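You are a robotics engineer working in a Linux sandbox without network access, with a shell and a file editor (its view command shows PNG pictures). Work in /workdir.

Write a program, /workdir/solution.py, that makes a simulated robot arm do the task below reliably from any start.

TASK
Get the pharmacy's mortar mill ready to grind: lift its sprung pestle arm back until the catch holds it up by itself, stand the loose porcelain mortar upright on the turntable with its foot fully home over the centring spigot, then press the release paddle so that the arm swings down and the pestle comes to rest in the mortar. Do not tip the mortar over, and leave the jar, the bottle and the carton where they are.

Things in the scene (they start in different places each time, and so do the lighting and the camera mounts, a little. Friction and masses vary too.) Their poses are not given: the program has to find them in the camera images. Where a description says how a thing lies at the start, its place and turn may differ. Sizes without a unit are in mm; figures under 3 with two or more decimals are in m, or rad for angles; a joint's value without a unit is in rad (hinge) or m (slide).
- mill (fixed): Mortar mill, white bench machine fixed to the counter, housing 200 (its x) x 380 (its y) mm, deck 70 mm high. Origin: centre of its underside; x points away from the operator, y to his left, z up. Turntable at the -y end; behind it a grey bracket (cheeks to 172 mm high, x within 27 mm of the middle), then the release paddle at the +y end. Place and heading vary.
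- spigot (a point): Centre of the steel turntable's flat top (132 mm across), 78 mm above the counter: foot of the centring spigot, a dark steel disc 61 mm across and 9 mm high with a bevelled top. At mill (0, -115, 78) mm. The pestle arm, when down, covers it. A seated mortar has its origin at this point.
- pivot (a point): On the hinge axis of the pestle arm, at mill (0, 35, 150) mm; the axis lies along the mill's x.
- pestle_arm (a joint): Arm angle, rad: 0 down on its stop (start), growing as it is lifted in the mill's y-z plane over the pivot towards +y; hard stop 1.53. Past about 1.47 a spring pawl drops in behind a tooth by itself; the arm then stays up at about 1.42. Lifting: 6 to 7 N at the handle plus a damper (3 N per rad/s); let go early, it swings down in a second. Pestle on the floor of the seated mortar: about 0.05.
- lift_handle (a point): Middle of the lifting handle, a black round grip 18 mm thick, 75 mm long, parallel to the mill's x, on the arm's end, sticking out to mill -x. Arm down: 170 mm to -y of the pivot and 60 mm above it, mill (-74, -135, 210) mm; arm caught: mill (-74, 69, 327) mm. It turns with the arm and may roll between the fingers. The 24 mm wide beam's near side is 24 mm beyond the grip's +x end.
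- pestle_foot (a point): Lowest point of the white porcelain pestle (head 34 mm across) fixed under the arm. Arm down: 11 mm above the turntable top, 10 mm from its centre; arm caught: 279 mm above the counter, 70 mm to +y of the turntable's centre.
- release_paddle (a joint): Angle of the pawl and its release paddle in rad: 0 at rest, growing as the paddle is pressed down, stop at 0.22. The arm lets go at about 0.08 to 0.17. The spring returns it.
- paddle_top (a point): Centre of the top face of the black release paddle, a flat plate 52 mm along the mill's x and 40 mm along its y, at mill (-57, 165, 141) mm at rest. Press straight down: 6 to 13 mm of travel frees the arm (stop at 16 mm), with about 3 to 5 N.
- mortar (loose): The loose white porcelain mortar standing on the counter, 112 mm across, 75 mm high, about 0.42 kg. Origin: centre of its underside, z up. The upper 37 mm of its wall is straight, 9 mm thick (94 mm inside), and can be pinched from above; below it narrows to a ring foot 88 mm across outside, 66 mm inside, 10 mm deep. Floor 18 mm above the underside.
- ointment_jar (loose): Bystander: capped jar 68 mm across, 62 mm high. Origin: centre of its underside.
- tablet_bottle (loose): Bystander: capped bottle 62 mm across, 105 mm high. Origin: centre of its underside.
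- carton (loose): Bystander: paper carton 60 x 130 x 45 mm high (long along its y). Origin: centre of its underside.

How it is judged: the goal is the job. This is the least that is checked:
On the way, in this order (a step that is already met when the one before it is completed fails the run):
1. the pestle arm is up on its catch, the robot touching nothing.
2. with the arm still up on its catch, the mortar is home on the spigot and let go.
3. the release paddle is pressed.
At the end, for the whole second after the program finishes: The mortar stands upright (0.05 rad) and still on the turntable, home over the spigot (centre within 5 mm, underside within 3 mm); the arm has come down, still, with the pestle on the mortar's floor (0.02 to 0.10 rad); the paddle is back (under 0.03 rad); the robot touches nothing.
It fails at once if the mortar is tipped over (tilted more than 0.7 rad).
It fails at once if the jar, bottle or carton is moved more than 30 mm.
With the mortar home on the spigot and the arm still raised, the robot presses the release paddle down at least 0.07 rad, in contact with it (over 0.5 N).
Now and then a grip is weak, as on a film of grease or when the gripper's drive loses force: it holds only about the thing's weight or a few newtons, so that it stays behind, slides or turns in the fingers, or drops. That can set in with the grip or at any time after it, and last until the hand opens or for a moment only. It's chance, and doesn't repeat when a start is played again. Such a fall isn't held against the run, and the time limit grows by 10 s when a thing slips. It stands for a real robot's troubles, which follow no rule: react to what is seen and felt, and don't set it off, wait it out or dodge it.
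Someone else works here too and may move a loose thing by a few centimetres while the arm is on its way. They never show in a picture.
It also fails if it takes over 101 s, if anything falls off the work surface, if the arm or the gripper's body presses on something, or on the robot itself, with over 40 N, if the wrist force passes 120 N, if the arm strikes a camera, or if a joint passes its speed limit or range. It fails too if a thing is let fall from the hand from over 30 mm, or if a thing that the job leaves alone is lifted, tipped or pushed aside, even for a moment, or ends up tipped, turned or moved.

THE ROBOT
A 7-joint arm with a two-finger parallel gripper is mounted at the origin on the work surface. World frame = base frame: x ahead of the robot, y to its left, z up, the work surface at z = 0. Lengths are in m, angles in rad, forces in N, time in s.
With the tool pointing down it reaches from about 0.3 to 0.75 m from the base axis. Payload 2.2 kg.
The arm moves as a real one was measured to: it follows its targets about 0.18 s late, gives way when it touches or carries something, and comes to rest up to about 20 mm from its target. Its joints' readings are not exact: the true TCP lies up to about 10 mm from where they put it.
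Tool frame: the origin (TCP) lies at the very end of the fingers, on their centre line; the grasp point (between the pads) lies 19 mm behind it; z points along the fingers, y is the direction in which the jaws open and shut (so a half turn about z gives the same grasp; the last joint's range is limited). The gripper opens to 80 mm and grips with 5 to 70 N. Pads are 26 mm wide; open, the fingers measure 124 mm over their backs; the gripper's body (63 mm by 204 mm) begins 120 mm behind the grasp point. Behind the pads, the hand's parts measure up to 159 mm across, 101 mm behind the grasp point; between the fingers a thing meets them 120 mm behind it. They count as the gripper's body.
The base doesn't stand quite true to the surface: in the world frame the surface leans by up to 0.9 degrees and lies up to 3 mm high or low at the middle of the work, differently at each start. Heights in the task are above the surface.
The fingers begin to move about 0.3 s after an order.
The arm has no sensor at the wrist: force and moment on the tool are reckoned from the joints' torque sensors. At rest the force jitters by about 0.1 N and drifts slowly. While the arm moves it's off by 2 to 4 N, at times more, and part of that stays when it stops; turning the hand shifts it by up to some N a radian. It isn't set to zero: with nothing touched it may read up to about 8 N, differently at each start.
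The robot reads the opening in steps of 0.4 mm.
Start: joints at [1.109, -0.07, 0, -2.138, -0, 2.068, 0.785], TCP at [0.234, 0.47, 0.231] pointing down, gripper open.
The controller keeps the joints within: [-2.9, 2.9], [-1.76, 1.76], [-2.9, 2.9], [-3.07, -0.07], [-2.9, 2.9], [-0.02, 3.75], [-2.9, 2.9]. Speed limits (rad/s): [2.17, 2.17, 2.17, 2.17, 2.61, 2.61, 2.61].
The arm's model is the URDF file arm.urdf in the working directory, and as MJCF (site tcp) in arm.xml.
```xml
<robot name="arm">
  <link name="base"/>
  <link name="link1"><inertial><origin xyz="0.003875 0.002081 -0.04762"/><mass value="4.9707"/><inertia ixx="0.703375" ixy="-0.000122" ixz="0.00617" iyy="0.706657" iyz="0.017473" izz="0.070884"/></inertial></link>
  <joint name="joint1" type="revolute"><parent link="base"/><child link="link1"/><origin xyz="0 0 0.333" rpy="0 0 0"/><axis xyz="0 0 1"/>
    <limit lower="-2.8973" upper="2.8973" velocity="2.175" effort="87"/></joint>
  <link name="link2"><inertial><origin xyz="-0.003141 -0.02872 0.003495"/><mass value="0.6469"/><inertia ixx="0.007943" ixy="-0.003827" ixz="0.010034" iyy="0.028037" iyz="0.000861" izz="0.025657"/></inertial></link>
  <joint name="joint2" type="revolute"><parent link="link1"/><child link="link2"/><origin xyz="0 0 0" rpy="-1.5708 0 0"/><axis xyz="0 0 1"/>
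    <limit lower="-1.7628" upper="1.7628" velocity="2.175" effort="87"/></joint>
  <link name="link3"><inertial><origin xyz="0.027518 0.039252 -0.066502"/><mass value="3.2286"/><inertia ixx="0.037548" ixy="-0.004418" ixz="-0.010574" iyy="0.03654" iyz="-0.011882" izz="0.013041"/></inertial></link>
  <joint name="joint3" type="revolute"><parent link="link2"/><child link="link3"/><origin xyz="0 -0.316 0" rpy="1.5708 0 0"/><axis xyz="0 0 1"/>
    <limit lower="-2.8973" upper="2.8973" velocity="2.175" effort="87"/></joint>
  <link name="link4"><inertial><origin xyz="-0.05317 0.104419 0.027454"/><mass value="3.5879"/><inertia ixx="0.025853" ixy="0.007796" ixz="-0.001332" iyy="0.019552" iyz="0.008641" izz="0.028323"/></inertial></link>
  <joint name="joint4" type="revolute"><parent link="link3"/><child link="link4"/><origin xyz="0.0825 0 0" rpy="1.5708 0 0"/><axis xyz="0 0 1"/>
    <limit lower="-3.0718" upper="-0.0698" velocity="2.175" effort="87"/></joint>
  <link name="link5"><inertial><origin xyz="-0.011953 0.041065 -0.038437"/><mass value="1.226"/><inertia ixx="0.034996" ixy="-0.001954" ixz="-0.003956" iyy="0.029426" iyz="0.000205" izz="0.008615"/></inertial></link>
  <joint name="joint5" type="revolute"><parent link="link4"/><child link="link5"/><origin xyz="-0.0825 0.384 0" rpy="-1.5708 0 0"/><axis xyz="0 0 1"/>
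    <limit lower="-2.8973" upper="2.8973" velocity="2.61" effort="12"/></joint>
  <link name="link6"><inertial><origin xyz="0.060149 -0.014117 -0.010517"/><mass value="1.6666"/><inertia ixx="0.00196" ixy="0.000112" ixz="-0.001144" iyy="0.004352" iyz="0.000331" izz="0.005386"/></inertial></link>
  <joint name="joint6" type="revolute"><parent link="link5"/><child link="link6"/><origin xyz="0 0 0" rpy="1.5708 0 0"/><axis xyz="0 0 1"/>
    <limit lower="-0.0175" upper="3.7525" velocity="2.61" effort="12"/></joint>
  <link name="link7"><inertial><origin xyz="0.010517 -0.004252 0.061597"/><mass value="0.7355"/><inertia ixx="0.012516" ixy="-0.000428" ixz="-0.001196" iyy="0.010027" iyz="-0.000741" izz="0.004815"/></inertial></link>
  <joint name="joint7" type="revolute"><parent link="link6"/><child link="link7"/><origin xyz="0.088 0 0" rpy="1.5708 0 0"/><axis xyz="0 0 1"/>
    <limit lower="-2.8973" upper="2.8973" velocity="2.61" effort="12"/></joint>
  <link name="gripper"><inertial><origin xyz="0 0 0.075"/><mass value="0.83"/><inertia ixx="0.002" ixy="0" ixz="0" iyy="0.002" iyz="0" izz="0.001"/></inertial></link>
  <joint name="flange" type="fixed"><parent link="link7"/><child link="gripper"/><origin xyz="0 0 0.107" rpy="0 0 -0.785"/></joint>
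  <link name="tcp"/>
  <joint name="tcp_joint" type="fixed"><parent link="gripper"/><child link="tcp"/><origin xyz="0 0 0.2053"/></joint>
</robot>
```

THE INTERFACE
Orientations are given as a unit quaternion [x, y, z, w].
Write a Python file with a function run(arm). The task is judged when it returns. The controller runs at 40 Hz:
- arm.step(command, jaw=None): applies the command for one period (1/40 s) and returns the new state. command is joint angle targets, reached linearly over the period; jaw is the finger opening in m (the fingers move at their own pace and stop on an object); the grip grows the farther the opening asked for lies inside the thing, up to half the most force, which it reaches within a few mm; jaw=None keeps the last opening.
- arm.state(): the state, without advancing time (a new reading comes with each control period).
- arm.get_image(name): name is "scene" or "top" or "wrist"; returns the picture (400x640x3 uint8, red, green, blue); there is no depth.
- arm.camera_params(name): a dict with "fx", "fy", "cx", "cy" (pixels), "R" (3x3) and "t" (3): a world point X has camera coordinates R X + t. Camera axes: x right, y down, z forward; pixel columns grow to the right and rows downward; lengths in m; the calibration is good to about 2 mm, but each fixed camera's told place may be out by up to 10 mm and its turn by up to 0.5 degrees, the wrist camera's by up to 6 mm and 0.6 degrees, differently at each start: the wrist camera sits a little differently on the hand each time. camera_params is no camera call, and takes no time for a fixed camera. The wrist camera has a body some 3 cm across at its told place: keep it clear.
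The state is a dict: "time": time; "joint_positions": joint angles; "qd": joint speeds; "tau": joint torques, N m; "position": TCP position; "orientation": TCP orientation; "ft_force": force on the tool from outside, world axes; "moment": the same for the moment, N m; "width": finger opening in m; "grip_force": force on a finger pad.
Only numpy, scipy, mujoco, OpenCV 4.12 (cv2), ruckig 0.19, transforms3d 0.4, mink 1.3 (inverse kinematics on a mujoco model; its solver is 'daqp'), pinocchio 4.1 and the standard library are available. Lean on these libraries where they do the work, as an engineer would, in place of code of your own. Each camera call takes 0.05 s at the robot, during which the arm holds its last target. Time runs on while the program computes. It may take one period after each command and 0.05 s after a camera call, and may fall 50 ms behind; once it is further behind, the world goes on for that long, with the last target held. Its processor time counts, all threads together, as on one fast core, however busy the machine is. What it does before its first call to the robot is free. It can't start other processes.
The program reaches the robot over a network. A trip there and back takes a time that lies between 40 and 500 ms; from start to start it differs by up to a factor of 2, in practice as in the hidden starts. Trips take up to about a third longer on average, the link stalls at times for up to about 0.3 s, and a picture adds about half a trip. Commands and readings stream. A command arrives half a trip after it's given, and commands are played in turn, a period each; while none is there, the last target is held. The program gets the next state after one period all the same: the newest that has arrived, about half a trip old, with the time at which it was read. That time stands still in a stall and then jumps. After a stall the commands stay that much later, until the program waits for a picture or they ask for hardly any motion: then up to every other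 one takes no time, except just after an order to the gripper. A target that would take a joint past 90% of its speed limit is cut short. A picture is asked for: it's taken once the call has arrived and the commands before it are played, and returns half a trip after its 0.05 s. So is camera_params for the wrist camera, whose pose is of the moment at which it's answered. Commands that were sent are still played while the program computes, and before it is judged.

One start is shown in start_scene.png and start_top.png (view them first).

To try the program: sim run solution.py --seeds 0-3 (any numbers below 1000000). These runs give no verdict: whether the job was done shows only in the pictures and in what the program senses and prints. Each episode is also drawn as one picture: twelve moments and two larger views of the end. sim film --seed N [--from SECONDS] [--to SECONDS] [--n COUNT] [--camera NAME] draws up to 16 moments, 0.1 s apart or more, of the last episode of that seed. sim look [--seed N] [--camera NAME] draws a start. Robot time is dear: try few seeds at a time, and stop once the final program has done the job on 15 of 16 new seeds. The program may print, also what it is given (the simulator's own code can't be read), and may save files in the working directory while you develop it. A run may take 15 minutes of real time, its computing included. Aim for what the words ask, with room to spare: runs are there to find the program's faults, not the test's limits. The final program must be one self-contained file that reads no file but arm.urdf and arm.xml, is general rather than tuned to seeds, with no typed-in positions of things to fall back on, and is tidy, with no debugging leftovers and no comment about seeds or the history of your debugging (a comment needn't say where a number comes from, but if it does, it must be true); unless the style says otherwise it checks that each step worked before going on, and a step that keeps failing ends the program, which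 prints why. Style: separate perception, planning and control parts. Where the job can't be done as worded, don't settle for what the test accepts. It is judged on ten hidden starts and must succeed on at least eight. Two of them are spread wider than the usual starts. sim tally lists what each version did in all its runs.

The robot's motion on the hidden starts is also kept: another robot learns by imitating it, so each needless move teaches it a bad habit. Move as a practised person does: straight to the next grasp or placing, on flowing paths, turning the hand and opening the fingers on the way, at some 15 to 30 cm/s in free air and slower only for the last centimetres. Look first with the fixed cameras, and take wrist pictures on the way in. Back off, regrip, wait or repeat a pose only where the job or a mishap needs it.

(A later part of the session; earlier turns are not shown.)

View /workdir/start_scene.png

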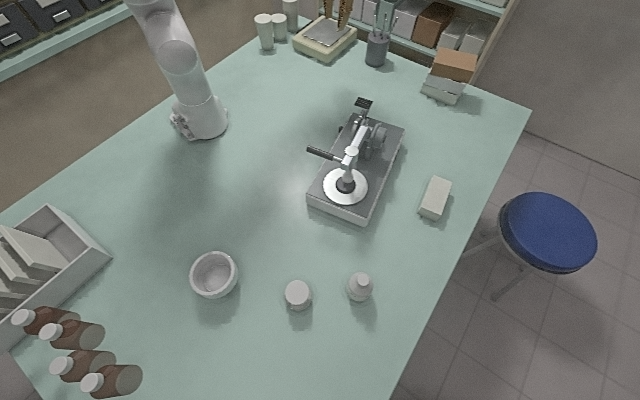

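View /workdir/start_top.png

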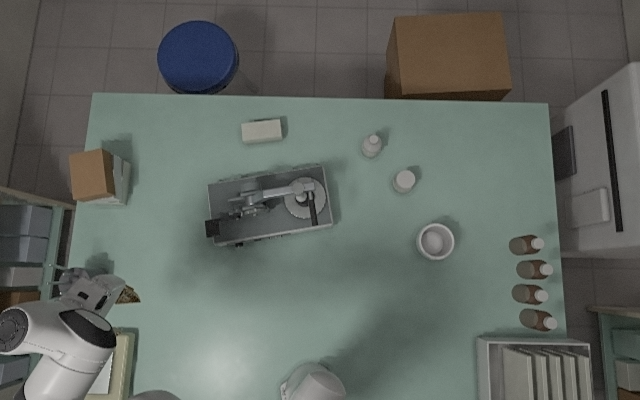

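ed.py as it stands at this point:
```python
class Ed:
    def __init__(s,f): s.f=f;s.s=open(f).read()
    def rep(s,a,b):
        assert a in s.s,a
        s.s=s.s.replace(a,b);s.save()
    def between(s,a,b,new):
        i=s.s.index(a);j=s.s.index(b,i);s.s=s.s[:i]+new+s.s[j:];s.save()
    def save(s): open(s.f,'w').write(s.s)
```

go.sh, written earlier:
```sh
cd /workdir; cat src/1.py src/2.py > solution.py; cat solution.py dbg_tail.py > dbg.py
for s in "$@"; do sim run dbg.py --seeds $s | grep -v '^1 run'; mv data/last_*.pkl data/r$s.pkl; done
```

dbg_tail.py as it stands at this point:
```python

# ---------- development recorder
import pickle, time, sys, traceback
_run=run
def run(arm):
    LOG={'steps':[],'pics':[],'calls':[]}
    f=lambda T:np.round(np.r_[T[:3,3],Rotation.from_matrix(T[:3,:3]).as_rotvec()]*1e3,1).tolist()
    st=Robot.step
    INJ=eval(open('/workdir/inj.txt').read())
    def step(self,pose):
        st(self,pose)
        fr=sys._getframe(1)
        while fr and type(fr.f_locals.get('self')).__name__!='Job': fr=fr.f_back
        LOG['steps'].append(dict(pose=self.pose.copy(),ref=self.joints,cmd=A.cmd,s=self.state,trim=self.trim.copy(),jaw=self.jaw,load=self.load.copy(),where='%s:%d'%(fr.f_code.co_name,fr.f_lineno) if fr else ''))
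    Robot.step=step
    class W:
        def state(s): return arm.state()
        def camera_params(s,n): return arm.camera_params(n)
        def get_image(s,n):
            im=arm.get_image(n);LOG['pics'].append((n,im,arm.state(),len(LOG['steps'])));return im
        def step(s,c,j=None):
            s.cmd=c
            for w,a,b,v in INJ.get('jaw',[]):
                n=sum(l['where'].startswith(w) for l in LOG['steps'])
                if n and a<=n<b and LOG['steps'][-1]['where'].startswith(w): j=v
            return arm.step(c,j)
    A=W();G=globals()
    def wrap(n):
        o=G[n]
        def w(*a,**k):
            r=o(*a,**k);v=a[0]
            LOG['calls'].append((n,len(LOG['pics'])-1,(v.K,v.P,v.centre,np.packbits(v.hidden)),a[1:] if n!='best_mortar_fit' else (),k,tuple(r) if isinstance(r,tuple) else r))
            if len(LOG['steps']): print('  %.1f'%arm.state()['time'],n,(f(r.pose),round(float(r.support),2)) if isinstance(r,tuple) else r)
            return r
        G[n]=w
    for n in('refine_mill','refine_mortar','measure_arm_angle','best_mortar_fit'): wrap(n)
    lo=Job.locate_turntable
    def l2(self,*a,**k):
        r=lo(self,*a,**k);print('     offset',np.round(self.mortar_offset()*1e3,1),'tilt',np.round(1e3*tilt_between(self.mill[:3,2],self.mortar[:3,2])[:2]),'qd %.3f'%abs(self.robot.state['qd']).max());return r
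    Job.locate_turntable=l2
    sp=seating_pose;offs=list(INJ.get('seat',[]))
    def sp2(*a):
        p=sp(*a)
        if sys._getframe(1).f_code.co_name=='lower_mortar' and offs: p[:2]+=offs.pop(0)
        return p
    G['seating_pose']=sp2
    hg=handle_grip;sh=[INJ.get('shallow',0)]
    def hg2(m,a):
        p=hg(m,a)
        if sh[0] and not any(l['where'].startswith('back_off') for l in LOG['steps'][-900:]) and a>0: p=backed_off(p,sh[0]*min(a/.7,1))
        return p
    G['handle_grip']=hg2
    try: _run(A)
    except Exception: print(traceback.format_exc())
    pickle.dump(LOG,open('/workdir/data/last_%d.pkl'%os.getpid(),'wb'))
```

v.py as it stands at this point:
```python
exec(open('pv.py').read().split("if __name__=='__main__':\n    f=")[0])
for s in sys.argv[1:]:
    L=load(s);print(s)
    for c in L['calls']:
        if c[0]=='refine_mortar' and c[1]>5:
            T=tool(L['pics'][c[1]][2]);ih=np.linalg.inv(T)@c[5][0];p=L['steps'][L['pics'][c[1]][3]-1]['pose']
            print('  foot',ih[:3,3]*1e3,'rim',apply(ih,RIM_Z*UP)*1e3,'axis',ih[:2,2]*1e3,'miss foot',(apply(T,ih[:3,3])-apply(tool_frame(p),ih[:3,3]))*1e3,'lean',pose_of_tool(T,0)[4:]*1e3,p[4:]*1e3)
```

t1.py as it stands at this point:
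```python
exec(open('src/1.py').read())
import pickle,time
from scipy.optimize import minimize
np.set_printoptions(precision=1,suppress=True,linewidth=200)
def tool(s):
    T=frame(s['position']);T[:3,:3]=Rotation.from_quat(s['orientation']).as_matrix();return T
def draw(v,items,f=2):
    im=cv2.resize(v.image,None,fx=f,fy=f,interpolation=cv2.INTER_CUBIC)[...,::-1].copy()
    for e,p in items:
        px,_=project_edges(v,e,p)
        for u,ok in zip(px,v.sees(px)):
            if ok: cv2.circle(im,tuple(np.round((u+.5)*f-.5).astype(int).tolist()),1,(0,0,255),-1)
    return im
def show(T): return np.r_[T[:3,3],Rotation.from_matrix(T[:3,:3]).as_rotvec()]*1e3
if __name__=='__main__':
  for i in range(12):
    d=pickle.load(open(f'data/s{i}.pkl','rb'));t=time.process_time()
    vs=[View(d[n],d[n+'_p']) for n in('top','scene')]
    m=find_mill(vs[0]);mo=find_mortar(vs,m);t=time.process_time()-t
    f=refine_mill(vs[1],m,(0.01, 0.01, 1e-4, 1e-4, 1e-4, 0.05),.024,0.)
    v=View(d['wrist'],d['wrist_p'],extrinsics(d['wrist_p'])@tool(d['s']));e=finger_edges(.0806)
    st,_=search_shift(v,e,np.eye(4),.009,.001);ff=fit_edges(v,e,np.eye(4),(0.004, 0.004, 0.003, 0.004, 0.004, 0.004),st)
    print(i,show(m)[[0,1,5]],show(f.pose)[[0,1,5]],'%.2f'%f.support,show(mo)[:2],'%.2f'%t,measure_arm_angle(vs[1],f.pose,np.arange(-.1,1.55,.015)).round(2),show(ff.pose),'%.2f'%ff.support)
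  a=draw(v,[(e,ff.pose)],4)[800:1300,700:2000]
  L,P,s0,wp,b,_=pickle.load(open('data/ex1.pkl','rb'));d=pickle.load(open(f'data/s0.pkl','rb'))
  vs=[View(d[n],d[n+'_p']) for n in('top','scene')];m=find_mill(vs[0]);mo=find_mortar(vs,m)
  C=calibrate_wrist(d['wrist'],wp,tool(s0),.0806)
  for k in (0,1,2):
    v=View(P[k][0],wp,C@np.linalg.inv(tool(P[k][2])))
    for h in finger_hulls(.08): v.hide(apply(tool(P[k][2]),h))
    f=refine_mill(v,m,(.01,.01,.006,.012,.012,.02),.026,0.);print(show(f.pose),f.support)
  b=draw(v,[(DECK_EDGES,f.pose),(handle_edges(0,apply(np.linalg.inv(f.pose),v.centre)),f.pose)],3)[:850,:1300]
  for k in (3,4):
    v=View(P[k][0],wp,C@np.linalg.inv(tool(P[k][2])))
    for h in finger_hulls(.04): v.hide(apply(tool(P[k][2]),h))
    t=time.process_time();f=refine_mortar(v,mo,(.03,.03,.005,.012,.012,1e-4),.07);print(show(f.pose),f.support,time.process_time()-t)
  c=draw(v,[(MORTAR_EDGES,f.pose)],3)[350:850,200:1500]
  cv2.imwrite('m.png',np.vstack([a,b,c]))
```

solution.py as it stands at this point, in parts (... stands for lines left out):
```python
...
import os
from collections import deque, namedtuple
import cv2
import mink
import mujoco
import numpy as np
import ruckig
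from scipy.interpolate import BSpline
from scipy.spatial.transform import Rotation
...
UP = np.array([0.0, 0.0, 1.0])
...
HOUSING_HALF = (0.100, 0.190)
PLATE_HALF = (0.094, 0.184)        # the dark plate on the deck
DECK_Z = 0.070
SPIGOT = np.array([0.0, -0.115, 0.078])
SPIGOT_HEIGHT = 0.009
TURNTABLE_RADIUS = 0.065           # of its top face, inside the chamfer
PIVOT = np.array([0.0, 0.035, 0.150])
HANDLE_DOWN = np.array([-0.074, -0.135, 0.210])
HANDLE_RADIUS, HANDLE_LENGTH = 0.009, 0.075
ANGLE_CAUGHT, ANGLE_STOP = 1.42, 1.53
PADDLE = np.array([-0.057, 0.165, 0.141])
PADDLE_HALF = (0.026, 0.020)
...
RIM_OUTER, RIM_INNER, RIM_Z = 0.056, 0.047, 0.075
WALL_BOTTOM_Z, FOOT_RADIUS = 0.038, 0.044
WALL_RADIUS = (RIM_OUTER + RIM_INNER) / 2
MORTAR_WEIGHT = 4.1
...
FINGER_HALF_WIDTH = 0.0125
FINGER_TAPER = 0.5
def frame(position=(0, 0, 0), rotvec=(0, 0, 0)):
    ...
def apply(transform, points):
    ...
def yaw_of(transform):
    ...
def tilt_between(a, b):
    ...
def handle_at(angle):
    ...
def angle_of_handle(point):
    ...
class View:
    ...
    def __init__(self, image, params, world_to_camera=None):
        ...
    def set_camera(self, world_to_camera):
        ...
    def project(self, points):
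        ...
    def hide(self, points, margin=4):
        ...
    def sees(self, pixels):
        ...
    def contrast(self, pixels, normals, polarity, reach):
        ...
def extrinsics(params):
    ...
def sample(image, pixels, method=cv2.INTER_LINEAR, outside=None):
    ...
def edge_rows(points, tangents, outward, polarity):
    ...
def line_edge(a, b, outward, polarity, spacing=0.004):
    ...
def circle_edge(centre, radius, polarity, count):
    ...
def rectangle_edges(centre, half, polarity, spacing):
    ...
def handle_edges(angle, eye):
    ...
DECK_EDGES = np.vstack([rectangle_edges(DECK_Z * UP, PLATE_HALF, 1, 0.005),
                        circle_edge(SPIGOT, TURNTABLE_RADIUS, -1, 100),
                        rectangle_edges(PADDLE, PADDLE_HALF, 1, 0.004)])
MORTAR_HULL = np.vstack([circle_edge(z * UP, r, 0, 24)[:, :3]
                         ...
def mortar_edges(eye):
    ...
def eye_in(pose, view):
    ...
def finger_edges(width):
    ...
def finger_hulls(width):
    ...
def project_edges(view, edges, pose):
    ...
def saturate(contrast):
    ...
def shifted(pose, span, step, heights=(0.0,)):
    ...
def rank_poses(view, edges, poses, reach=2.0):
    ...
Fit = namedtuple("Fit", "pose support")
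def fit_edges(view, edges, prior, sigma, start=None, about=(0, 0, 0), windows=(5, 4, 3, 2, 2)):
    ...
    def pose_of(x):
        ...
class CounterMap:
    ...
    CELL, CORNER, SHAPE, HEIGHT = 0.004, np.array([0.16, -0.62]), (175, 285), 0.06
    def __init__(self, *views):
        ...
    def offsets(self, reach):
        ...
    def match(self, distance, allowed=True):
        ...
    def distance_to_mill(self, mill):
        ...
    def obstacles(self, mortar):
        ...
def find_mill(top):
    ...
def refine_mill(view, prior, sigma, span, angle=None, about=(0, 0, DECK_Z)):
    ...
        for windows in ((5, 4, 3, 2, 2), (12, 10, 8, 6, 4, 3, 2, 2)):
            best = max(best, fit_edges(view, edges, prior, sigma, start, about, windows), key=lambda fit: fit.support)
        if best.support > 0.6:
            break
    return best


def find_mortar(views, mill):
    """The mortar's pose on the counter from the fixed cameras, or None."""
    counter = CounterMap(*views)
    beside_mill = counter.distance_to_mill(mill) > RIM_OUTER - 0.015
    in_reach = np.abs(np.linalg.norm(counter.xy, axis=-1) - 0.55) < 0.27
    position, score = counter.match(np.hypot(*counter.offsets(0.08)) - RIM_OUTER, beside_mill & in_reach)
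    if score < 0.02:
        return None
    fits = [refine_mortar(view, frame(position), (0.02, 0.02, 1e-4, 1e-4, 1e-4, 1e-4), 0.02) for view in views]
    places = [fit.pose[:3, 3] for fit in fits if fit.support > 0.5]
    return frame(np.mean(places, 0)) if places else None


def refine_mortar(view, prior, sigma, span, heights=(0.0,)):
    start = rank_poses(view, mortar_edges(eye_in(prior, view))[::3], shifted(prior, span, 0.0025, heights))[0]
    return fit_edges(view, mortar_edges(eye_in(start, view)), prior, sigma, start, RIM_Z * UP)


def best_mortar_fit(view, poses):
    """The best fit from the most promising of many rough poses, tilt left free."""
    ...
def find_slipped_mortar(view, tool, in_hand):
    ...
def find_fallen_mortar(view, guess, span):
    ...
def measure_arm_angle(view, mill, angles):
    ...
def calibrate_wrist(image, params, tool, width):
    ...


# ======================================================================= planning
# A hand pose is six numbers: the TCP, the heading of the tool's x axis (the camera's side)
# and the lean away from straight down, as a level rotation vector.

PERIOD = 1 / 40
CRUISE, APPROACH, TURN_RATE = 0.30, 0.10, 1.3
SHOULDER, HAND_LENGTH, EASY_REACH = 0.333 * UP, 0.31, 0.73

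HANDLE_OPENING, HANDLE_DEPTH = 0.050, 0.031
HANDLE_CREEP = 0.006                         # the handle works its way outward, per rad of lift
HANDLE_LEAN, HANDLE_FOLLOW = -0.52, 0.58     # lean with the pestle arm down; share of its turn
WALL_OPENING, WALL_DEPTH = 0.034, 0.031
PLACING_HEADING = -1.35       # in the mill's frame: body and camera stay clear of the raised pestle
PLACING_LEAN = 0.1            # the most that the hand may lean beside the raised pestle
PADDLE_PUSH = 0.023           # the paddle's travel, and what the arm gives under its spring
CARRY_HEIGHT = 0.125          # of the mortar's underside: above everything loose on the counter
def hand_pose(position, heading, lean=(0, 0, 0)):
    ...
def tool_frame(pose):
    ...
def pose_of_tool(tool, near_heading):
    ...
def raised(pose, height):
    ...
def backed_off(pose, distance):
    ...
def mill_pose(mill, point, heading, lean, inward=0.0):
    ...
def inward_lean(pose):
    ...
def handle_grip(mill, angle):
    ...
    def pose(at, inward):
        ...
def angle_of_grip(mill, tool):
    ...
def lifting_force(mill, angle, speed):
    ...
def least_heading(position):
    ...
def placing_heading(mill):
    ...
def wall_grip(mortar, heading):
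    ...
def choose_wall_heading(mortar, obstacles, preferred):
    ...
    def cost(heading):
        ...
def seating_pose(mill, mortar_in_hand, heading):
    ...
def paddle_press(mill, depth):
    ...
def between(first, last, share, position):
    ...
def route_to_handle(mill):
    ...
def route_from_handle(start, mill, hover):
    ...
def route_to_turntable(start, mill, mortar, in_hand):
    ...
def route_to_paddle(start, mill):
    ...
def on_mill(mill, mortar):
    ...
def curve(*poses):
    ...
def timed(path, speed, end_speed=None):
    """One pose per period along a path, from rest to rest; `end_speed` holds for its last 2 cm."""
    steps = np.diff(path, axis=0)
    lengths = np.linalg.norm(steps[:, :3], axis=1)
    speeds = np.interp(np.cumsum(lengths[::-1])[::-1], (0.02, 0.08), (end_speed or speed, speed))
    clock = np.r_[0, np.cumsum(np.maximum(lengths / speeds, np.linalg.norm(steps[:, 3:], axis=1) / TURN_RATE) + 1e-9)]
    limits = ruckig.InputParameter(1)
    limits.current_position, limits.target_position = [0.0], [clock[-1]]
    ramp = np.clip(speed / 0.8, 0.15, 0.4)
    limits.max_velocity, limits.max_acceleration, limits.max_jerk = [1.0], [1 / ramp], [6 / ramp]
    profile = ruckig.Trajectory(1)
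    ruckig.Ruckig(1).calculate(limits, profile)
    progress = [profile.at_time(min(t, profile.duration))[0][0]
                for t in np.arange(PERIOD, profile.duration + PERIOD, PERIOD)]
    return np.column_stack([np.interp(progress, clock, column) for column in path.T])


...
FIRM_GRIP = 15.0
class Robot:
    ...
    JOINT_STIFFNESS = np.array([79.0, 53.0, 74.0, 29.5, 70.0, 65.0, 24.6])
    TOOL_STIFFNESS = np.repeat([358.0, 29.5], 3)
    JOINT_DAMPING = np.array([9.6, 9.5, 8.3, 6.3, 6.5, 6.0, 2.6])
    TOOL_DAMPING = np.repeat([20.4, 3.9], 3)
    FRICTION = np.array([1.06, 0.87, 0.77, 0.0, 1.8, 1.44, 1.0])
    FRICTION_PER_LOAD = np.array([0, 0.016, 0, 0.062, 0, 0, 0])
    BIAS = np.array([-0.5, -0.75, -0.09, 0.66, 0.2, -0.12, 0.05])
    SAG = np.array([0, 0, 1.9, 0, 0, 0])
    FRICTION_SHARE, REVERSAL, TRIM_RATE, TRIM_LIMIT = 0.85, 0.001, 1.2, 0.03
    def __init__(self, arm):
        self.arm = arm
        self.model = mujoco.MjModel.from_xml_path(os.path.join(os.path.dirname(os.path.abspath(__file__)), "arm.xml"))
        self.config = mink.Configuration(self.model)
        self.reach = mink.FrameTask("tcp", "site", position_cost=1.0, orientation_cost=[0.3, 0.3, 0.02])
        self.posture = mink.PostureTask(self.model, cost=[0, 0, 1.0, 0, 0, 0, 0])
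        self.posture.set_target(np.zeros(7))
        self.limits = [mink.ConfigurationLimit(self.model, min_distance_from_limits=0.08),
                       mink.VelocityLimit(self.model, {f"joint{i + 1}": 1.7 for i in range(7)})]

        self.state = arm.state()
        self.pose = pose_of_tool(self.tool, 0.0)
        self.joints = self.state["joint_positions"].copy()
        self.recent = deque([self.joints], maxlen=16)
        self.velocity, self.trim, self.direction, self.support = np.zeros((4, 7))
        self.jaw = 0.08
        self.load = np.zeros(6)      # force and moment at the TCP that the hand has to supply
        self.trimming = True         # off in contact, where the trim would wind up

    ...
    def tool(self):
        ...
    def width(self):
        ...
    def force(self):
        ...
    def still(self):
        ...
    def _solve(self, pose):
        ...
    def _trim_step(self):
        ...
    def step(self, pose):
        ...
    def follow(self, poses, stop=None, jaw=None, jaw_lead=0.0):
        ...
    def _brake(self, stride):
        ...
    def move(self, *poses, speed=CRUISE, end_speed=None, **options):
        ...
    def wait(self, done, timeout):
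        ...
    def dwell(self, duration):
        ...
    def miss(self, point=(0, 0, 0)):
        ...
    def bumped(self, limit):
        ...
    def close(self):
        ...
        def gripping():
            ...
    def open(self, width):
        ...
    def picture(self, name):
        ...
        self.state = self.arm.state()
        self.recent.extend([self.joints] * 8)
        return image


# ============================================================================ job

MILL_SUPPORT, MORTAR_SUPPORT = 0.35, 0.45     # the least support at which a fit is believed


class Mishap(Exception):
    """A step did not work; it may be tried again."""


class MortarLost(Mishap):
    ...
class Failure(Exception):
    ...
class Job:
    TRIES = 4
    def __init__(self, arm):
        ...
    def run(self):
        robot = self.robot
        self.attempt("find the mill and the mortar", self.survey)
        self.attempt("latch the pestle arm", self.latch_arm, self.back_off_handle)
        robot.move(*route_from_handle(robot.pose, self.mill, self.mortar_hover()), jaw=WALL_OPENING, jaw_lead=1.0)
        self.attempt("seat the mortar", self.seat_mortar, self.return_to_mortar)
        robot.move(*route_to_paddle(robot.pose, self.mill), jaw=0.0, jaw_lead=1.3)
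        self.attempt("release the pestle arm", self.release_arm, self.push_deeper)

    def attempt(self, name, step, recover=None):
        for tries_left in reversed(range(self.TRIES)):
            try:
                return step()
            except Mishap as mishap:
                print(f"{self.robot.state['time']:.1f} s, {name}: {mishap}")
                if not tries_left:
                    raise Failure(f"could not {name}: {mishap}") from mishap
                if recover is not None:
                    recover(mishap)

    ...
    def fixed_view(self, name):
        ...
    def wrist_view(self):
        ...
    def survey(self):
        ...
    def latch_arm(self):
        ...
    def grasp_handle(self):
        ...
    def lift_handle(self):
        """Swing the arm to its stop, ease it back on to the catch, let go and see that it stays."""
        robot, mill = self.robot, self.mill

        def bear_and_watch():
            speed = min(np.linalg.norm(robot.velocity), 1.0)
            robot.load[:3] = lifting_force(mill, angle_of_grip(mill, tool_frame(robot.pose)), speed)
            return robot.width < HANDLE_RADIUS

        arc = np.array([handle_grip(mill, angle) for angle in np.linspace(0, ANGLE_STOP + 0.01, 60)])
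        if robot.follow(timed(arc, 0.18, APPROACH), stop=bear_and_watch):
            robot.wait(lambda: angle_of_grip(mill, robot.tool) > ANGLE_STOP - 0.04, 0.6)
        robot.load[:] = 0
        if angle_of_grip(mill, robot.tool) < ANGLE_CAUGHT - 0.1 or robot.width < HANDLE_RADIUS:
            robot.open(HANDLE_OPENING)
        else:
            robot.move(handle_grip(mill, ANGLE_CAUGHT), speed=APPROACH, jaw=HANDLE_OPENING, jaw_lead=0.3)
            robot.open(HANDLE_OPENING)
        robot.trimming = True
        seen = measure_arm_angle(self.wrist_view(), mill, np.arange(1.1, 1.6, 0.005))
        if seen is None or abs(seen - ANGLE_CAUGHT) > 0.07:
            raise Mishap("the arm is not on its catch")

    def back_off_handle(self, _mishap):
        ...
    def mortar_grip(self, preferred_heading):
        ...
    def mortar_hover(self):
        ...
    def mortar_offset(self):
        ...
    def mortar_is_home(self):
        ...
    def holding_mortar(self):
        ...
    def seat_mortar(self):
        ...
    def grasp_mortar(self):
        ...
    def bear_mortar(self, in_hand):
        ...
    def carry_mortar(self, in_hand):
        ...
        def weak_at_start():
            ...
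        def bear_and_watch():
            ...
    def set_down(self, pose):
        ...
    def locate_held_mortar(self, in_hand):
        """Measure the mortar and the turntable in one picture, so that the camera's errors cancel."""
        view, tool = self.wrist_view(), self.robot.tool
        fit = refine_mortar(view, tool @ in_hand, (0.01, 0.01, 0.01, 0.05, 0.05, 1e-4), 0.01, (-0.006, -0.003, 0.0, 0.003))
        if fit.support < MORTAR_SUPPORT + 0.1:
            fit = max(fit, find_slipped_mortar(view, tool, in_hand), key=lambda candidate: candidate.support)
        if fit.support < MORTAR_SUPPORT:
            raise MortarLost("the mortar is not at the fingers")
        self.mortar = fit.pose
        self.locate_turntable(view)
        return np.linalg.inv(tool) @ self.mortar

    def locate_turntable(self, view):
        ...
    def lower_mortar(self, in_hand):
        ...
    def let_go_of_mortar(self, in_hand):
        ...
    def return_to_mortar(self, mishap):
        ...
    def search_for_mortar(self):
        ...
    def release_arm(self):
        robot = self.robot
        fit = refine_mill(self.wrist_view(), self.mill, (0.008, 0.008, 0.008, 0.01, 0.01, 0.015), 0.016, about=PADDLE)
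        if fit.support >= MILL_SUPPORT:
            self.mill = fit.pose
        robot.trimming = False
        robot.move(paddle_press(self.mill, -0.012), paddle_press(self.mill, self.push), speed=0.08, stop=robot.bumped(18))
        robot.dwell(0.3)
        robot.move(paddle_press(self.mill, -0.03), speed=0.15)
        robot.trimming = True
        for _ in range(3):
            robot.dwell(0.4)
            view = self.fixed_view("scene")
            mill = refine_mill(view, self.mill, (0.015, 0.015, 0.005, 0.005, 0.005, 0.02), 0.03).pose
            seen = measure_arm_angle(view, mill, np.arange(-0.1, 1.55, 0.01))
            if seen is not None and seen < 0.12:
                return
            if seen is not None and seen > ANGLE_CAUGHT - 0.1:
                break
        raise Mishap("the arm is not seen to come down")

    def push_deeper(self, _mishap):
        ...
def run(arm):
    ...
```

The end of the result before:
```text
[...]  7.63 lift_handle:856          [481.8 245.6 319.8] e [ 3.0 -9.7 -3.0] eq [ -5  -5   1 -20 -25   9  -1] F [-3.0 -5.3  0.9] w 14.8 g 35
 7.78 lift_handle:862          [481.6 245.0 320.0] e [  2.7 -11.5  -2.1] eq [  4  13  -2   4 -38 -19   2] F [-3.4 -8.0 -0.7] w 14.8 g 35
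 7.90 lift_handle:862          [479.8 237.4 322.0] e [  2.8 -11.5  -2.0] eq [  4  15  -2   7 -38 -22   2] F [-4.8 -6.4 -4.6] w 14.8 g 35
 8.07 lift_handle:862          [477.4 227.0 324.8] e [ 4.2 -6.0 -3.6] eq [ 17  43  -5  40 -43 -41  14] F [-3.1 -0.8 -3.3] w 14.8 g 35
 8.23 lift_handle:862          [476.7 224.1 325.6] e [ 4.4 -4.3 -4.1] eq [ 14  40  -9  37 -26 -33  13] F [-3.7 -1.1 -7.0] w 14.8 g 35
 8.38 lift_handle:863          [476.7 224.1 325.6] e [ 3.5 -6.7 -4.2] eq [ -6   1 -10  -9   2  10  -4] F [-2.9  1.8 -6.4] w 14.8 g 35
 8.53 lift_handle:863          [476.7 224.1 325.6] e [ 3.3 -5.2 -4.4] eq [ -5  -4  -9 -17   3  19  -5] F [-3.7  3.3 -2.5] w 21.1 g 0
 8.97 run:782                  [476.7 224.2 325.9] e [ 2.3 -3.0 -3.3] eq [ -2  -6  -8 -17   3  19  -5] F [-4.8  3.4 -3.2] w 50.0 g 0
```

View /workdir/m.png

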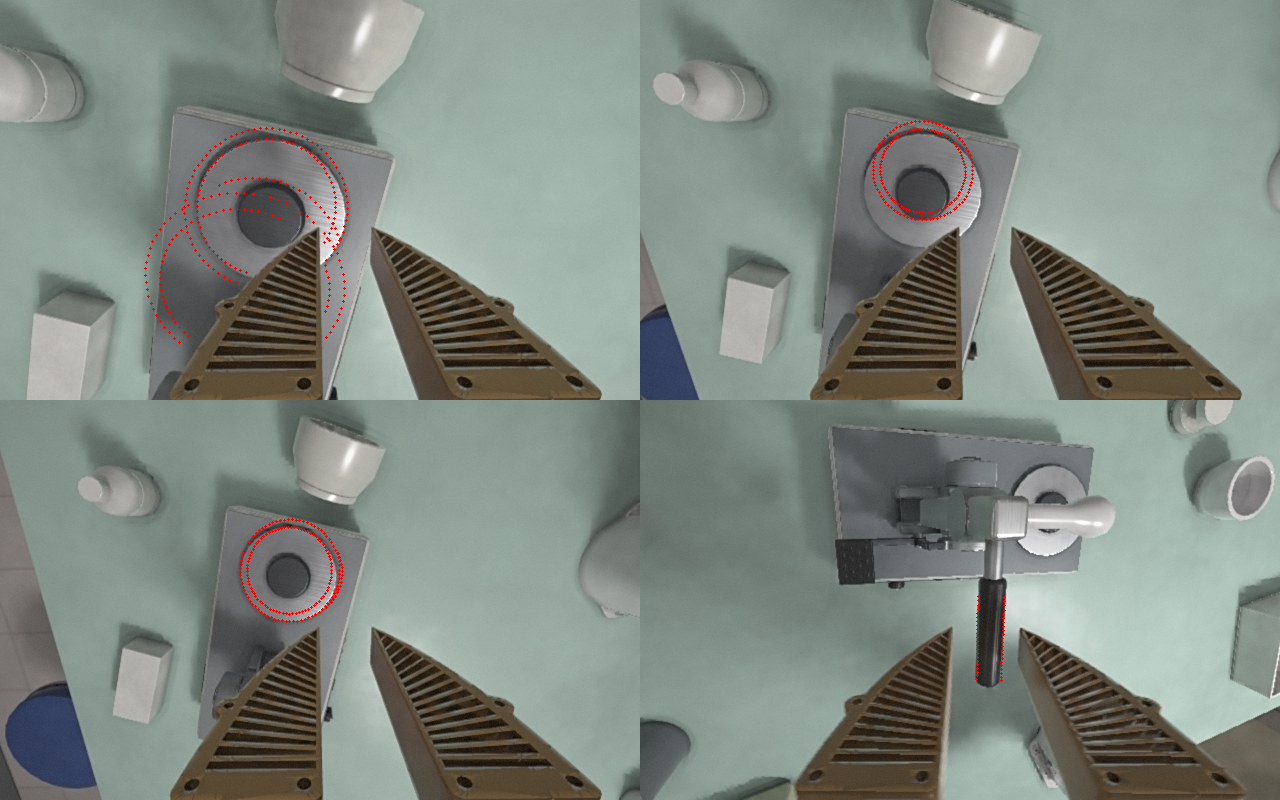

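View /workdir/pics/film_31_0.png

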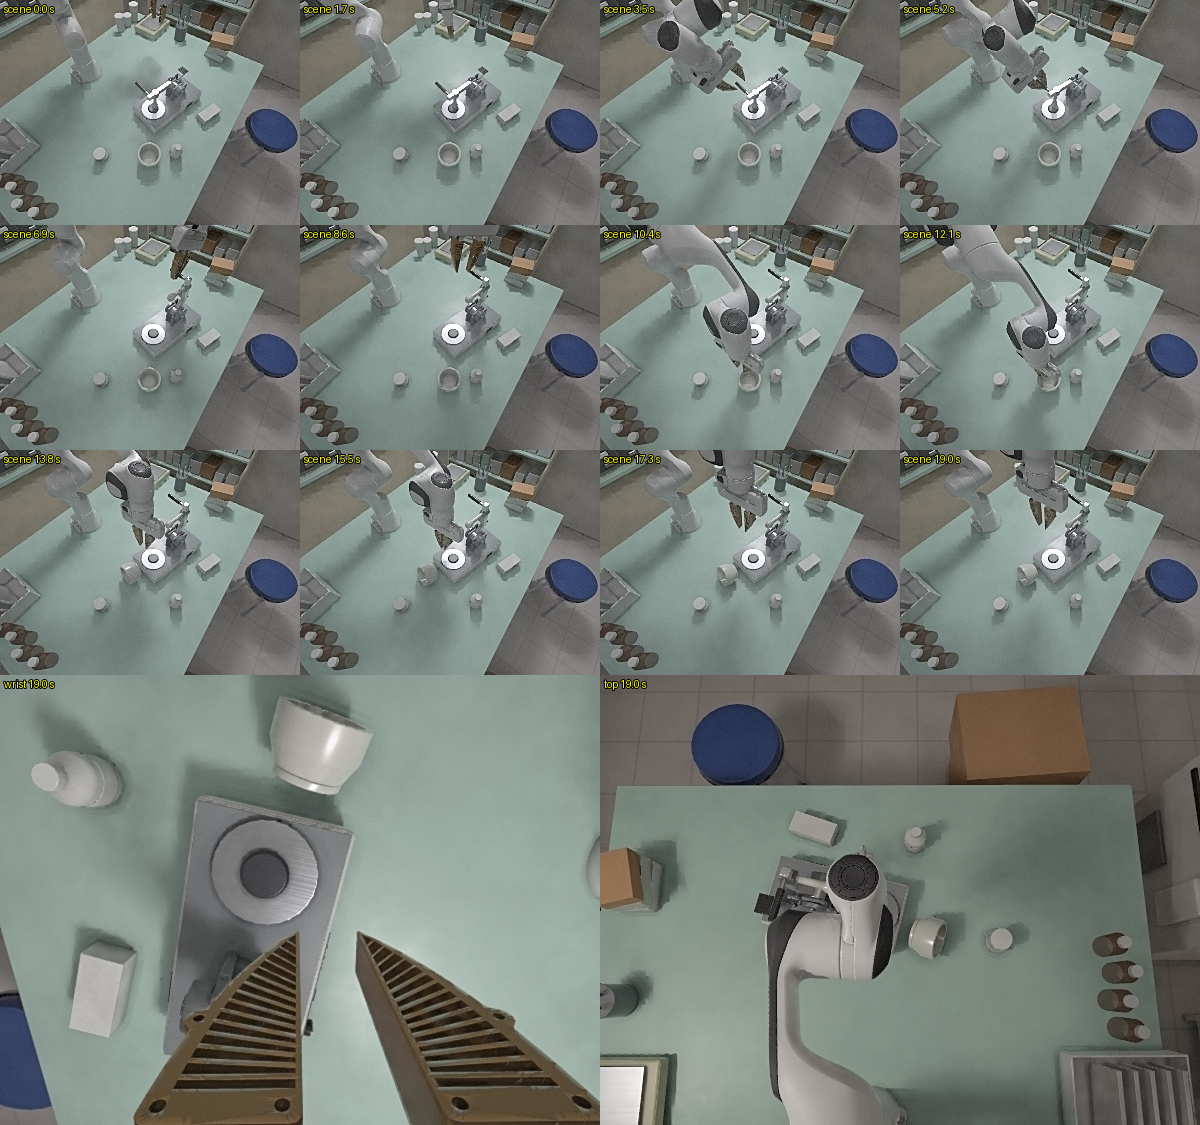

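```bash
cd /workdir; python - <<'E'
from ed import *
e=Ed('src/1.py')
e.rep("import os\n","")
e.between("def find_mortar","def refine_mortar",'''def find_mortar(views, mill):
    """The mortar's pose on the counter from the fixed cameras, or None."""
    counter = CounterMap(*views)
    allowed = ((counter.distance_to_mill(mill) > RIM_OUTER - 0.015)
               & (np.abs(np.linalg.norm(counter.xy, axis=-1) - 0.55) < 0.27))
    for _ in range(5):
        position, _ = counter.match(np.hypot(*counter.offsets(0.08)) - RIM_OUTER, allowed)
        fits = [refine_mortar(view, frame(position), (0.02, 0.02, 1e-4, 1e-4, 1e-4, 1e-4), 0.02) for view in views]
        if np.mean([fit.support for fit in fits]) > 0.6:
            return frame(np.mean([fit.pose[:3, 3] for fit in fits if fit.support > 0.6], 0))
        allowed &= np.linalg.norm(counter.xy - position[:2], axis=-1) > RIM_OUTER
    return None


''')
e=Ed('src/2.py')
e.rep('os.path.join(os.path.dirname(os.path.abspath(__file__)), "arm.xml")','"arm.xml"')
e.rep("0.35, 0.45  ","0.35, 0.52  ")
e.rep("MORTAR_SUPPORT + 0.1:","MORTAR_SUPPORT + 0.05:")
e.rep("ANGLE_CAUGHT) > 0.07","ANGLE_CAUGHT) > 0.055")
e.rep("# the handle works its way outward, per rad of lift","# allowance for the handle rolling outward, per rad of lift")
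e.rep('''            raise Mishap("the arm is not on its catch")
''','''            raise Mishap("the arm is not on its catch")
        self.say(f"the arm is on its catch, at {seen:.2f} rad")
''')
e.rep('''print(f"{self.robot.state['time']:.1f} s, {name}: {mishap}")''','''self.say(f"mishap: {mishap}")''')
e.rep("    def attempt(",'''    def say(self, text):
        print(f"{self.robot.state['time']:5.1f} s: {text}")

    def attempt(''')
e.rep('''self.return_to_mortar)
''','''self.return_to_mortar)
        self.say(f"the mortar is home, {np.round(1000 * self.mortar_offset(), 1)} mm from its seat")
''')
e.rep('''seen < 0.12:
''','''seen < 0.12:
                self.say(f"the arm is down, at {seen:.2f} rad")
''')
e=Ed('dbg_tail.py')
e.rep("    G['handle_grip']=hg2\n","    G['handle_grip']=hg2\n    G['PADDLE_PUSH']=INJ.get('push',PADDLE_PUSH)\n")
e.rep("in LOG['steps'][-900:])","in LOG['steps'][:900])")
E
cat src/1.py src/2.py > solution.py; cat > v.py <<'E'
exec(open('pv.py').read().split("if __name__=='__main__':\n    f=")[0])
for i in range(12):
    d=pickle.load(open(f'data/s{i}.pkl','rb'));vs=[View(d[n],d[n+'_p']) for n in('top','scene')];m=find_mill(vs[0]);mo=find_mortar(vs,m)
    c=CounterMap(*vs);al=(c.distance_to_mill(m)>.041)&(abs(np.linalg.norm(c.xy,axis=-1)-.55)<.27);o=[]
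    for k in range(4):
        p,sc=c.match(np.hypot(*c.offsets(.08))-.056,al);o.append([int(1e3*sc)]+[int(100*refine_mortar(v,frame(p),(.02,.02,1e-4,1e-4,1e-4,1e-4),.02).support) for v in vs]);al&=np.linalg.norm(c.xy-p[:2],axis=-1)>.056
    ob=CounterMap(vs[0]).obstacles(mo);v=View(d['wrist'],d['wrist_p'],extrinsics(d['wrist_p'])@tool(d['s']));e=finger_edges(.0806)
    ff=fit_edges(v,e,np.eye(4),(0.004, 0.004, 0.003, 0.004, 0.004, 0.004),rank_poses(v,e,shifted(np.eye(4),.009,.001),1.5)[0])
    print(i,o,'mill %.2f'%refine_mill(vs[0],m,(.01,.01,1e-4,1e-4,1e-4,.05),.012,0.).support,'head %.2f %.2f'%(placing_heading(m),choose_wall_heading(mo,ob,placing_heading(m))),show(ff.pose)[:3],'%.2f'%ff.support)
E
python v.py; echo "dict(shallow=.08,push=.006,jaw=[('lift_handle',12,60,.07)])" > inj.txt; bash go.sh 12
```

```text
0 [[49, 82, 95], [30, 30, 26], [21, 23, 16], [18, 33, 37]] mill 0.86 head -1.60 -1.62 [-4.1  1.4 -1.2] 0.80
1 [[63, 85, 93], [31, 36, 26], [19, 17, 22], [15, 20, 20]] mill 0.89 head -1.13 -1.12 [-2.6 -4.4 -1. ] 0.95
2 [[61, 88, 93], [24, 28, 24], [23, 27, 18], [18, 24, 17]] mill 0.86 head -1.56 -1.55 [-4.7  0.8  0.3] 0.89
3 [[70, 56, 93], [26, 25, 25], [21, 33, 23], [19, 31, 25]] mill 0.93 head -1.31 -1.33 [ 0.5 -0.2 -2.3] 0.76
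4 [[65, 55, 89], [30, 42, 34], [20, 20, 33], [19, 27, 21]] mill 0.72 head -1.57 -1.58 [ 0.9 -0.1  4.8] 0.84
5 [[73, 55, 92], [35, 33, 30], [24, 27, 25], [21, 23, 18]] mill 0.81 head -1.47 -1.45 [3.4 1.3 2.7] 0.86
6 [[71, 51, 94], [27, 31, 25], [20, 28, 17], [19, 16, 14]] mill 0.92 head -1.41 -1.40 [-0.6  1.5 -4.2] 0.81
7 [[48, 87, 94], [26, 33, 22], [24, 28, 26], [18, 32, 24]] mill 0.85 head -1.48 -1.50 [-0.5 -1.7 -1.7] 0.86
8 [[64, 93, 91], [30, 38, 30], [18, 24, 23], [17, 19, 19]] mill 0.85 head -1.21 -1.20 [-1.7 -2.1 -1.8] 0.86
9 [[58, 56, 95], [30, 31, 25], [22, 30, 26], [19, 30, 35]] mill 0.87 head -1.22 -1.23 [-0.6  2.3 -1.2] 0.93
10 [[68, 60, 94], [32, 31, 35], [20, 25, 20], [18, 22, 28]] mill 0.86 head -1.53 -1.54 [-3.9 -4.2  2.8] 0.83
11 [[68, 85, 94], [31, 37, 30], [19, 23, 20], [17, 20, 17]] mill 0.76 head -1.58 -1.56 [-4.2  2.   1.7] 0.76
seed 12: stopped at 37.28 s: the program stopped with an error, or used up its computing time (37.28 s, 0.4 s of it while the program computed)
  peaks (forces smoothed over 0.04 s; joint_speed as a share of its limit): {'wrist_N': 22.06, 'joint_speed': 0.88}
  printed:
    Traceback (most recent call last):
      File "/workdir/dbg.py", line 1131, in run
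        pickle.dump(LOG,open('/workdir/data/last_%d.pkl'%os.getpid(),'wb'))
                                                         ^^
    NameError: name 'os' is not defined. Did you forget to import 'os'?
      3.5 refine_mill ([539.3, 181.1, -10.7, -25.3, -4.4, -165.6], 0.83)
      8.6 measure_arm_angle None
      8.6 s: mishap: the arm is not on its catch
      11.4 refine_mill ([545.3, 182.7, 2.7, -29.1, -16.2, -173.6], 0.8)
      16.1 measure_arm_angle 1.4199999999999933
     16.1 s: the arm is on its catch, at 1.42 rad
      18.9 refine_mortar ([522.5, -164.0, -1.0, -7.8, 0.1, 0.0], 0.95)
      23.0 refine_mortar ([519.2, 71.2, 106.7, -33.0, 3.9, 31.7], 0.83)
      23.0 refine_mill ([548.7, 184.3, -3.5, -24.0, -17.3, -164.2], 0.92)
         offset [-8.6 -3.8 29.8] tilt [-8. 19.] qd 0.012
      26.0 refine_mortar ([529.2, 75.4, 76.5, -9.3, -15.5, 35.4], 0.86)
      26.0 refine_mill ([547.2, 185.8, -3.7, -21.4, -17.7, -162.5], 0.93)
         offset [ 1.6  1.5 -0.1] tilt [14.  0.] qd 0.001
     26.0 s: the mortar is home, [ 1.6  1.5 -0.1] mm from its seat
      28.7 refine_mill ([552.5, 183.0, 1.0, -21.5, -28.4, -166.3], 0.57)
      31.2 refine_mill ([547.7, 187.3, -3.6, -21.5, -28.5, -160.1], 0.7)
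      31.3 measure_arm_angle 1.429999999999999
     30.8 s: mishap: the arm is not seen to come down
      31.6 refine_mill ([554.4, 183.4, 1.1, -23.8, -36.7, -168.5], 0.61)
      34.1 refine_mill ([548.9, 186.1, -1.7, -23.2, -35.9, -160.6], 0.68)
      34.1 measure_arm_angle 1.419999999999999
     33.8 s: mishap: the arm is not seen to come down
      34.5 refine_mill ([554.2, 183.4, 0.7, -28.5, -30.7, -170.6], 0.59)
      37.2 refine_mill ([547.9, 187.0, -4.3, -26.4, -30.5, -161.4], 0.71)
      37.2 measure_arm_angle 0.029999999999999943
     36.7 s: the arm is down, at 0.03 rad
    The mill is ready to grind.
seed 12 drawn, picture: /workdir/pics/film_32_12.png
mv: cannot stat 'data/last_*.pkl': No such file or directory
```

```bash
cd /workdir; sed -i 's/^import pickle, time/import os, pickle, time/' dbg_tail.py; sed -i 's/for fit in fits\]) > 0.6/for fit in fits]) > 0.5/; s/if fit.support > 0.6\], 0/if fit.support > 0.5], 0/' src/1.py
echo "dict(shallow=.08,jaw=[('lift_handle',12,60,.07)])" > inj.txt; bash go.sh 12 | head -3; cat > v.py <<'E'
import pickle,sys,numpy as np,itertools
for s in sys.argv[1:]:
    L=pickle.load(open(f'data/r{s}.pkl','rb'))['steps'];print(s)
    for w,g in itertools.groupby(L,lambda l:l['where']):
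        g=list(g);v=np.array([abs(l['s']['qd']) for l in g])/[2.17,2.17,2.17,2.17,2.61,2.61,2.61];i,j=np.unravel_index(v.argmax(),v.shape)
        print('  %-24s %5.2f-%5.2f  %.2f j%d at %.2f'%(w,g[0]['s']['time'],g[-1]['s']['time'],v.max(),j+1,g[i]['s']['time']))
E
python v.py 12
```

```text
seed 12: ran (33.0 s, 0.24 s of it while the program computed)
  peaks (forces smoothed over 0.04 s; joint_speed as a share of its limit): {'wrist_N': 22.06, 'joint_speed': 0.88}
  printed:
12
  grasp_handle:837          0.93- 3.06  0.47 j1 at 2.44
  wrist_view:808            3.09- 3.09  0.10 j2 at 3.09
  grasp_handle:843          3.51- 4.53  0.14 j6 at 4.05
  grasp_handle:847          4.55- 5.00  0.06 j5 at 4.83
  lift_handle:860           5.03- 7.62  0.41 j4 at 7.03
  lift_handle:864           7.64- 8.33  0.23 j4 at 7.64
  wrist_view:808            8.35- 8.35  0.00 j6 at 8.35
  back_off_handle:877       8.63- 8.66  0.01 j2 at 8.66
  back_off_handle:878       8.68- 9.40  0.56 j4 at 9.31
  grasp_handle:837          9.43-11.13  0.88 j4 at 10.84
  wrist_view:808           11.16-11.16  0.08 j4 at 11.16
  grasp_handle:843         11.45-12.40  0.14 j6 at 11.99
  grasp_handle:847         12.43-12.85  0.06 j6 at 12.43
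  lift_handle:860          12.87-14.89  0.52 j7 at 13.49
  lift_handle:861          14.91-14.99  0.20 j4 at 14.91
  lift_handle:866          15.02-15.55  0.28 j4 at 15.52
  lift_handle:867          15.57-15.82  0.24 j4 at 15.57
  wrist_view:808           15.84-15.84  0.00 j6 at 15.84
  run:782                  16.14-18.66  0.54 j4 at 17.04
  wrist_view:808           18.68-18.68  0.08 j6 at 18.68
  grasp_mortar:920         18.97-19.99  0.14 j6 at 19.52
  grasp_mortar:925         20.02-20.48  0.06 j2 at 20.02
  carry_mortar:947         20.49-22.59  0.28 j1 at 21.57
  lower_mortar:991         22.61-22.69  0.05 j6 at 22.61
  wrist_view:808           22.72-22.72  0.01 j6 at 22.72
  lower_mortar:1001        23.00-23.54  0.11 j6 at 23.52
  lower_mortar:1002        23.56-24.34  0.10 j6 at 23.56
  lower_mortar:1004        24.37-25.00  0.06 j6 at 24.92
  lower_mortar:1006        25.02-25.17  0.05 j2 at 25.02
  let_go_of_mortar:1014    25.19-25.77  0.01 j6 at 25.71
  wrist_view:808           25.78-25.78  0.01 j6 at 25.78
  run:785                  26.07-28.40  0.62 j4 at 27.80
  wrist_view:808           28.43-28.43  0.08 j6 at 28.43
  release_arm:1050         28.77-29.72  0.05 j6 at 29.72
  release_arm:1051         29.73-29.99  0.06 j6 at 29.99
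  release_arm:1052         30.02-30.72  0.12 j6 at 30.70
  release_arm:1055         30.77-31.14  0.12 j6 at 30.79
```

```bash
cd /workdir; python - <<'E'
from ed import *
e=Ed('src/2.py')
e.rep("CRUISE, APPROACH, TURN_RATE = 0.30, 0.10, 1.3","CRUISE, APPROACH, WRIST_SPEED, TURN_RATE = 0.30, 0.10, 0.34, 1.3")
e.between("    clock = ","    limits = ruckig",'''    wrist_steps = steps[:, :3] + HAND_LENGTH * np.cross(np.pad(steps[:, 4:], ((0, 0), (0, 1))), UP)
    durations = np.max([lengths / speeds, np.linalg.norm(wrist_steps, axis=1) / WRIST_SPEED,
                        np.linalg.norm(steps[:, 3:], axis=1) / TURN_RATE], axis=0)
    clock = np.r_[0, np.cumsum(durations + 1e-9)]
''')
E
echo "{}" > inj.txt; cat src/1.py src/2.py > solution.py; python clr2.py | tail -8; bash go.sh 20 21 22 23 | grep -v refine_; python v.py 20 21 22 23 | grep -E "^2|lower|lift|grasp"
```

```text
tohandle [ 1.508  0.     0.    -0.031 -0.183  3.1  ]
g [ 0.771  0.     0.    -9.    -0.086  1.1  ]
arc [ 1.576  0.     0.    -9.    -0.149  2.075]
from [ 1.312  0.     0.    -0.025 -0.146  3.675]
carry [ 0.99   0.     0.    -0.019 -0.086  3.25 ]
seat [ 0.292  0.     0.    -0.019 -0.228  0.625]
paddle [ 1.493  0.     0.101 -0.015 -0.08   2.525]
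press [ 0.25   0.     0.    -0.022 -0.218  0.825]
seed 20: ran (25.47 s, 0.24 s of it while the program computed)
  peaks (forces smoothed over 0.04 s; joint_speed as a share of its limit): {'wrist_N': 11.39, 'joint_speed': 0.5}; upsets: ['mortar was moved 26 mm at 11.1 s']
  printed:
      8.8 measure_arm_angle 1.4149999999999934
      8.8 s: the arm is on its catch, at 1.41 rad
         offset [-13.3  -5.1  19.4] tilt [-8. 15.] qd 0.010
         offset [ 2.6 -0.   0.1] tilt [  5. -12.] qd 0.009
     18.7 s: the mortar is home, [ 2.6 -0.   0.1] mm from its seat
      24.1 measure_arm_angle 0.029999999999999943
     23.6 s: the arm is down, at 0.03 rad
    The mill is ready to grind.
seed 20 drawn, picture: /workdir/pics/film_34_20.png
seed 21: ran (25.19 s, 0.31 s of it while the program computed)
  peaks (forces smoothed over 0.04 s; joint_speed as a share of its limit): {'wrist_N': 11.85, 'joint_speed': 0.57}
  printed:
      8.2 measure_arm_angle 1.4099999999999935
      8.2 s: the arm is on its catch, at 1.41 rad
         offset [-10.2  -3.5  23.3] tilt [-10.  27.] qd 0.006
         offset [ 2.2  1.3 -0.3] tilt [8. 2.] qd 0.001
     18.4 s: the mortar is home, [ 2.2  1.3 -0.3] mm from its seat
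      23.8 measure_arm_angle 0.019999999999999934
     23.5 s: the arm is down, at 0.02 rad
    The mill is ready to grind.
seed 21 drawn, picture: /workdir/pics/film_35_21.png
seed 22: ran (24.66 s, 0.29 s of it while the program computed)
  peaks (forces smoothed over 0.04 s; joint_speed as a share of its limit): {'wrist_N': 11.59, 'joint_speed': 0.52}
  printed:
      8.7 measure_arm_angle 1.4099999999999935
      8.7 s: the arm is on its catch, at 1.41 rad
         offset [-11.3  -3.4  22.9] tilt [-6. 22.] qd 0.004
         offset [ 1.1 -1.1 -0.1] tilt [ 6. -3.] qd 0.003
     17.8 s: the mortar is home, [ 1.1 -1.1 -0.1] mm from its seat
      23.2 measure_arm_angle 0.029999999999999943
     23.0 s: the arm is down, at 0.03 rad
    The mill is ready to grind.
seed 22 drawn, picture: /workdir/pics/film_36_22.png
seed 23: ran (25.96 s, 0.23 s of it while the program computed)
  peaks (forces smoothed over 0.04 s; joint_speed as a share of its limit): {'wrist_N': 11.62, 'joint_speed': 0.57}; upsets: ['mortar was moved 27 mm at 10.8 s']
  printed:
      8.7 measure_arm_angle 1.4099999999999935
      8.7 s: the arm is on its catch, at 1.41 rad
         offset [-13.8  -3.2  17.8] tilt [-6. 27.] qd 0.008
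         offset [ 1.8  1.1 -0.3] tilt [ 6. -9.] qd 0.001
     19.2 s: the mortar is home, [ 1.8  1.1 -0.3] mm from its seat
      24.6 measure_arm_angle 0.029999999999999943
     24.3 s: the arm is down, at 0.03 rad
    The mill is ready to grind.
seed 23 drawn, picture: /workdir/pics/film_37_23.png
20
  grasp_handle:840          0.71- 3.35  0.40 j1 at 2.14
  grasp_handle:846          3.72- 4.77  0.16 j4 at 4.19
  grasp_handle:850          4.79- 5.20  0.05 j5 at 5.07
  lift_handle:863           5.22- 7.27  0.41 j7 at 5.78
  lift_handle:864           7.30- 7.45  0.16 j2 at 7.30
  lift_handle:869           7.47- 8.00  0.10 j2 at 8.00
  lift_handle:870           8.02- 8.42  0.19 j5 at 8.15
  grasp_mortar:923         11.97-13.06  0.26 j4 at 12.41
  grasp_mortar:928         13.08-13.51  0.04 j2 at 13.08
  lower_mortar:994         16.12-16.20  0.03 j6 at 16.12
  lower_mortar:1004        16.44-16.93  0.08 j2 at 16.88
  lower_mortar:1005        16.95-17.30  0.07 j2 at 16.95
  lower_mortar:1007        17.32-17.93  0.06 j6 at 17.88
21
  grasp_handle:840          0.86- 3.30  0.40 j1 at 2.40
  grasp_handle:846          3.56- 4.56  0.13 j6 at 4.08
  grasp_handle:850          4.58- 5.01  0.06 j5 at 4.86
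  lift_handle:863           5.03- 7.08  0.50 j7 at 5.56
  lift_handle:869           7.11- 7.62  0.26 j4 at 7.56
  lift_handle:870           7.66- 7.88  0.17 j4 at 7.66
  grasp_mortar:923         11.39-12.43  0.15 j6 at 11.94
  grasp_mortar:928         12.45-12.88  0.05 j2 at 12.45
  lower_mortar:994         15.28-15.35  0.03 j6 at 15.28
  lower_mortar:1004        15.67-16.17  0.10 j6 at 16.12
  lower_mortar:1005        16.19-16.93  0.08 j6 at 16.19
  lower_mortar:1007        16.94-17.57  0.06 j6 at 17.47
  lower_mortar:1009        17.60-17.65  0.04 j6 at 17.60
22
  grasp_handle:840          0.80- 3.57  0.40 j1 at 2.27
  grasp_handle:846          3.84- 4.69  0.15 j4 at 4.33
  grasp_handle:850          4.69- 5.29  0.09 j6 at 4.69
  lift_handle:863           5.32- 7.25  0.36 j7 at 5.98
  lift_handle:864           7.25- 7.47  0.18 j1 at 7.25
  lift_handle:869           7.49- 7.99  0.13 j1 at 7.99
  lift_handle:870           8.03- 8.42  0.20 j5 at 8.13
  grasp_mortar:923         11.54-12.57  0.17 j6 at 12.07
  grasp_mortar:928         12.59-13.03  0.06 j2 at 12.59
  lower_mortar:994         15.24-15.32  0.04 j2 at 15.24
  lower_mortar:1004        15.62-16.13  0.08 j6 at 16.07
  lower_mortar:1005        16.14-16.26  0.07 j6 at 16.14
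  lower_mortar:1007        16.28-16.89  0.05 j6 at 16.82
  lower_mortar:1009        16.93-16.98  0.02 j6 at 16.93
23
  grasp_handle:840          0.90- 3.38  0.41 j1 at 2.53
  grasp_handle:846          3.71- 4.72  0.14 j6 at 4.21
  grasp_handle:850          4.75- 5.17  0.06 j5 at 5.05
  lift_handle:863           5.20- 7.06  0.50 j7 at 5.79
  lift_handle:864           7.06- 7.30  0.26 j4 at 7.06
  lift_handle:869           7.32- 7.85  0.13 j4 at 7.85
  lift_handle:870           7.88- 8.30  0.27 j4 at 8.01
  grasp_mortar:923         11.74-12.78  0.15 j2 at 12.28
  grasp_mortar:928         12.78-13.32  0.06 j6 at 12.78
  lower_mortar:994         15.62-15.70  0.05 j6 at 15.62
  lower_mortar:1004        16.04-16.52  0.08 j6 at 16.52
  lower_mortar:1005        16.55-17.32  0.08 j6 at 16.55
  lower_mortar:1007        17.34-17.86  0.05 j6 at 17.86
  lower_mortar:1009        17.86-18.12  0.05 j6 at 17.86
```

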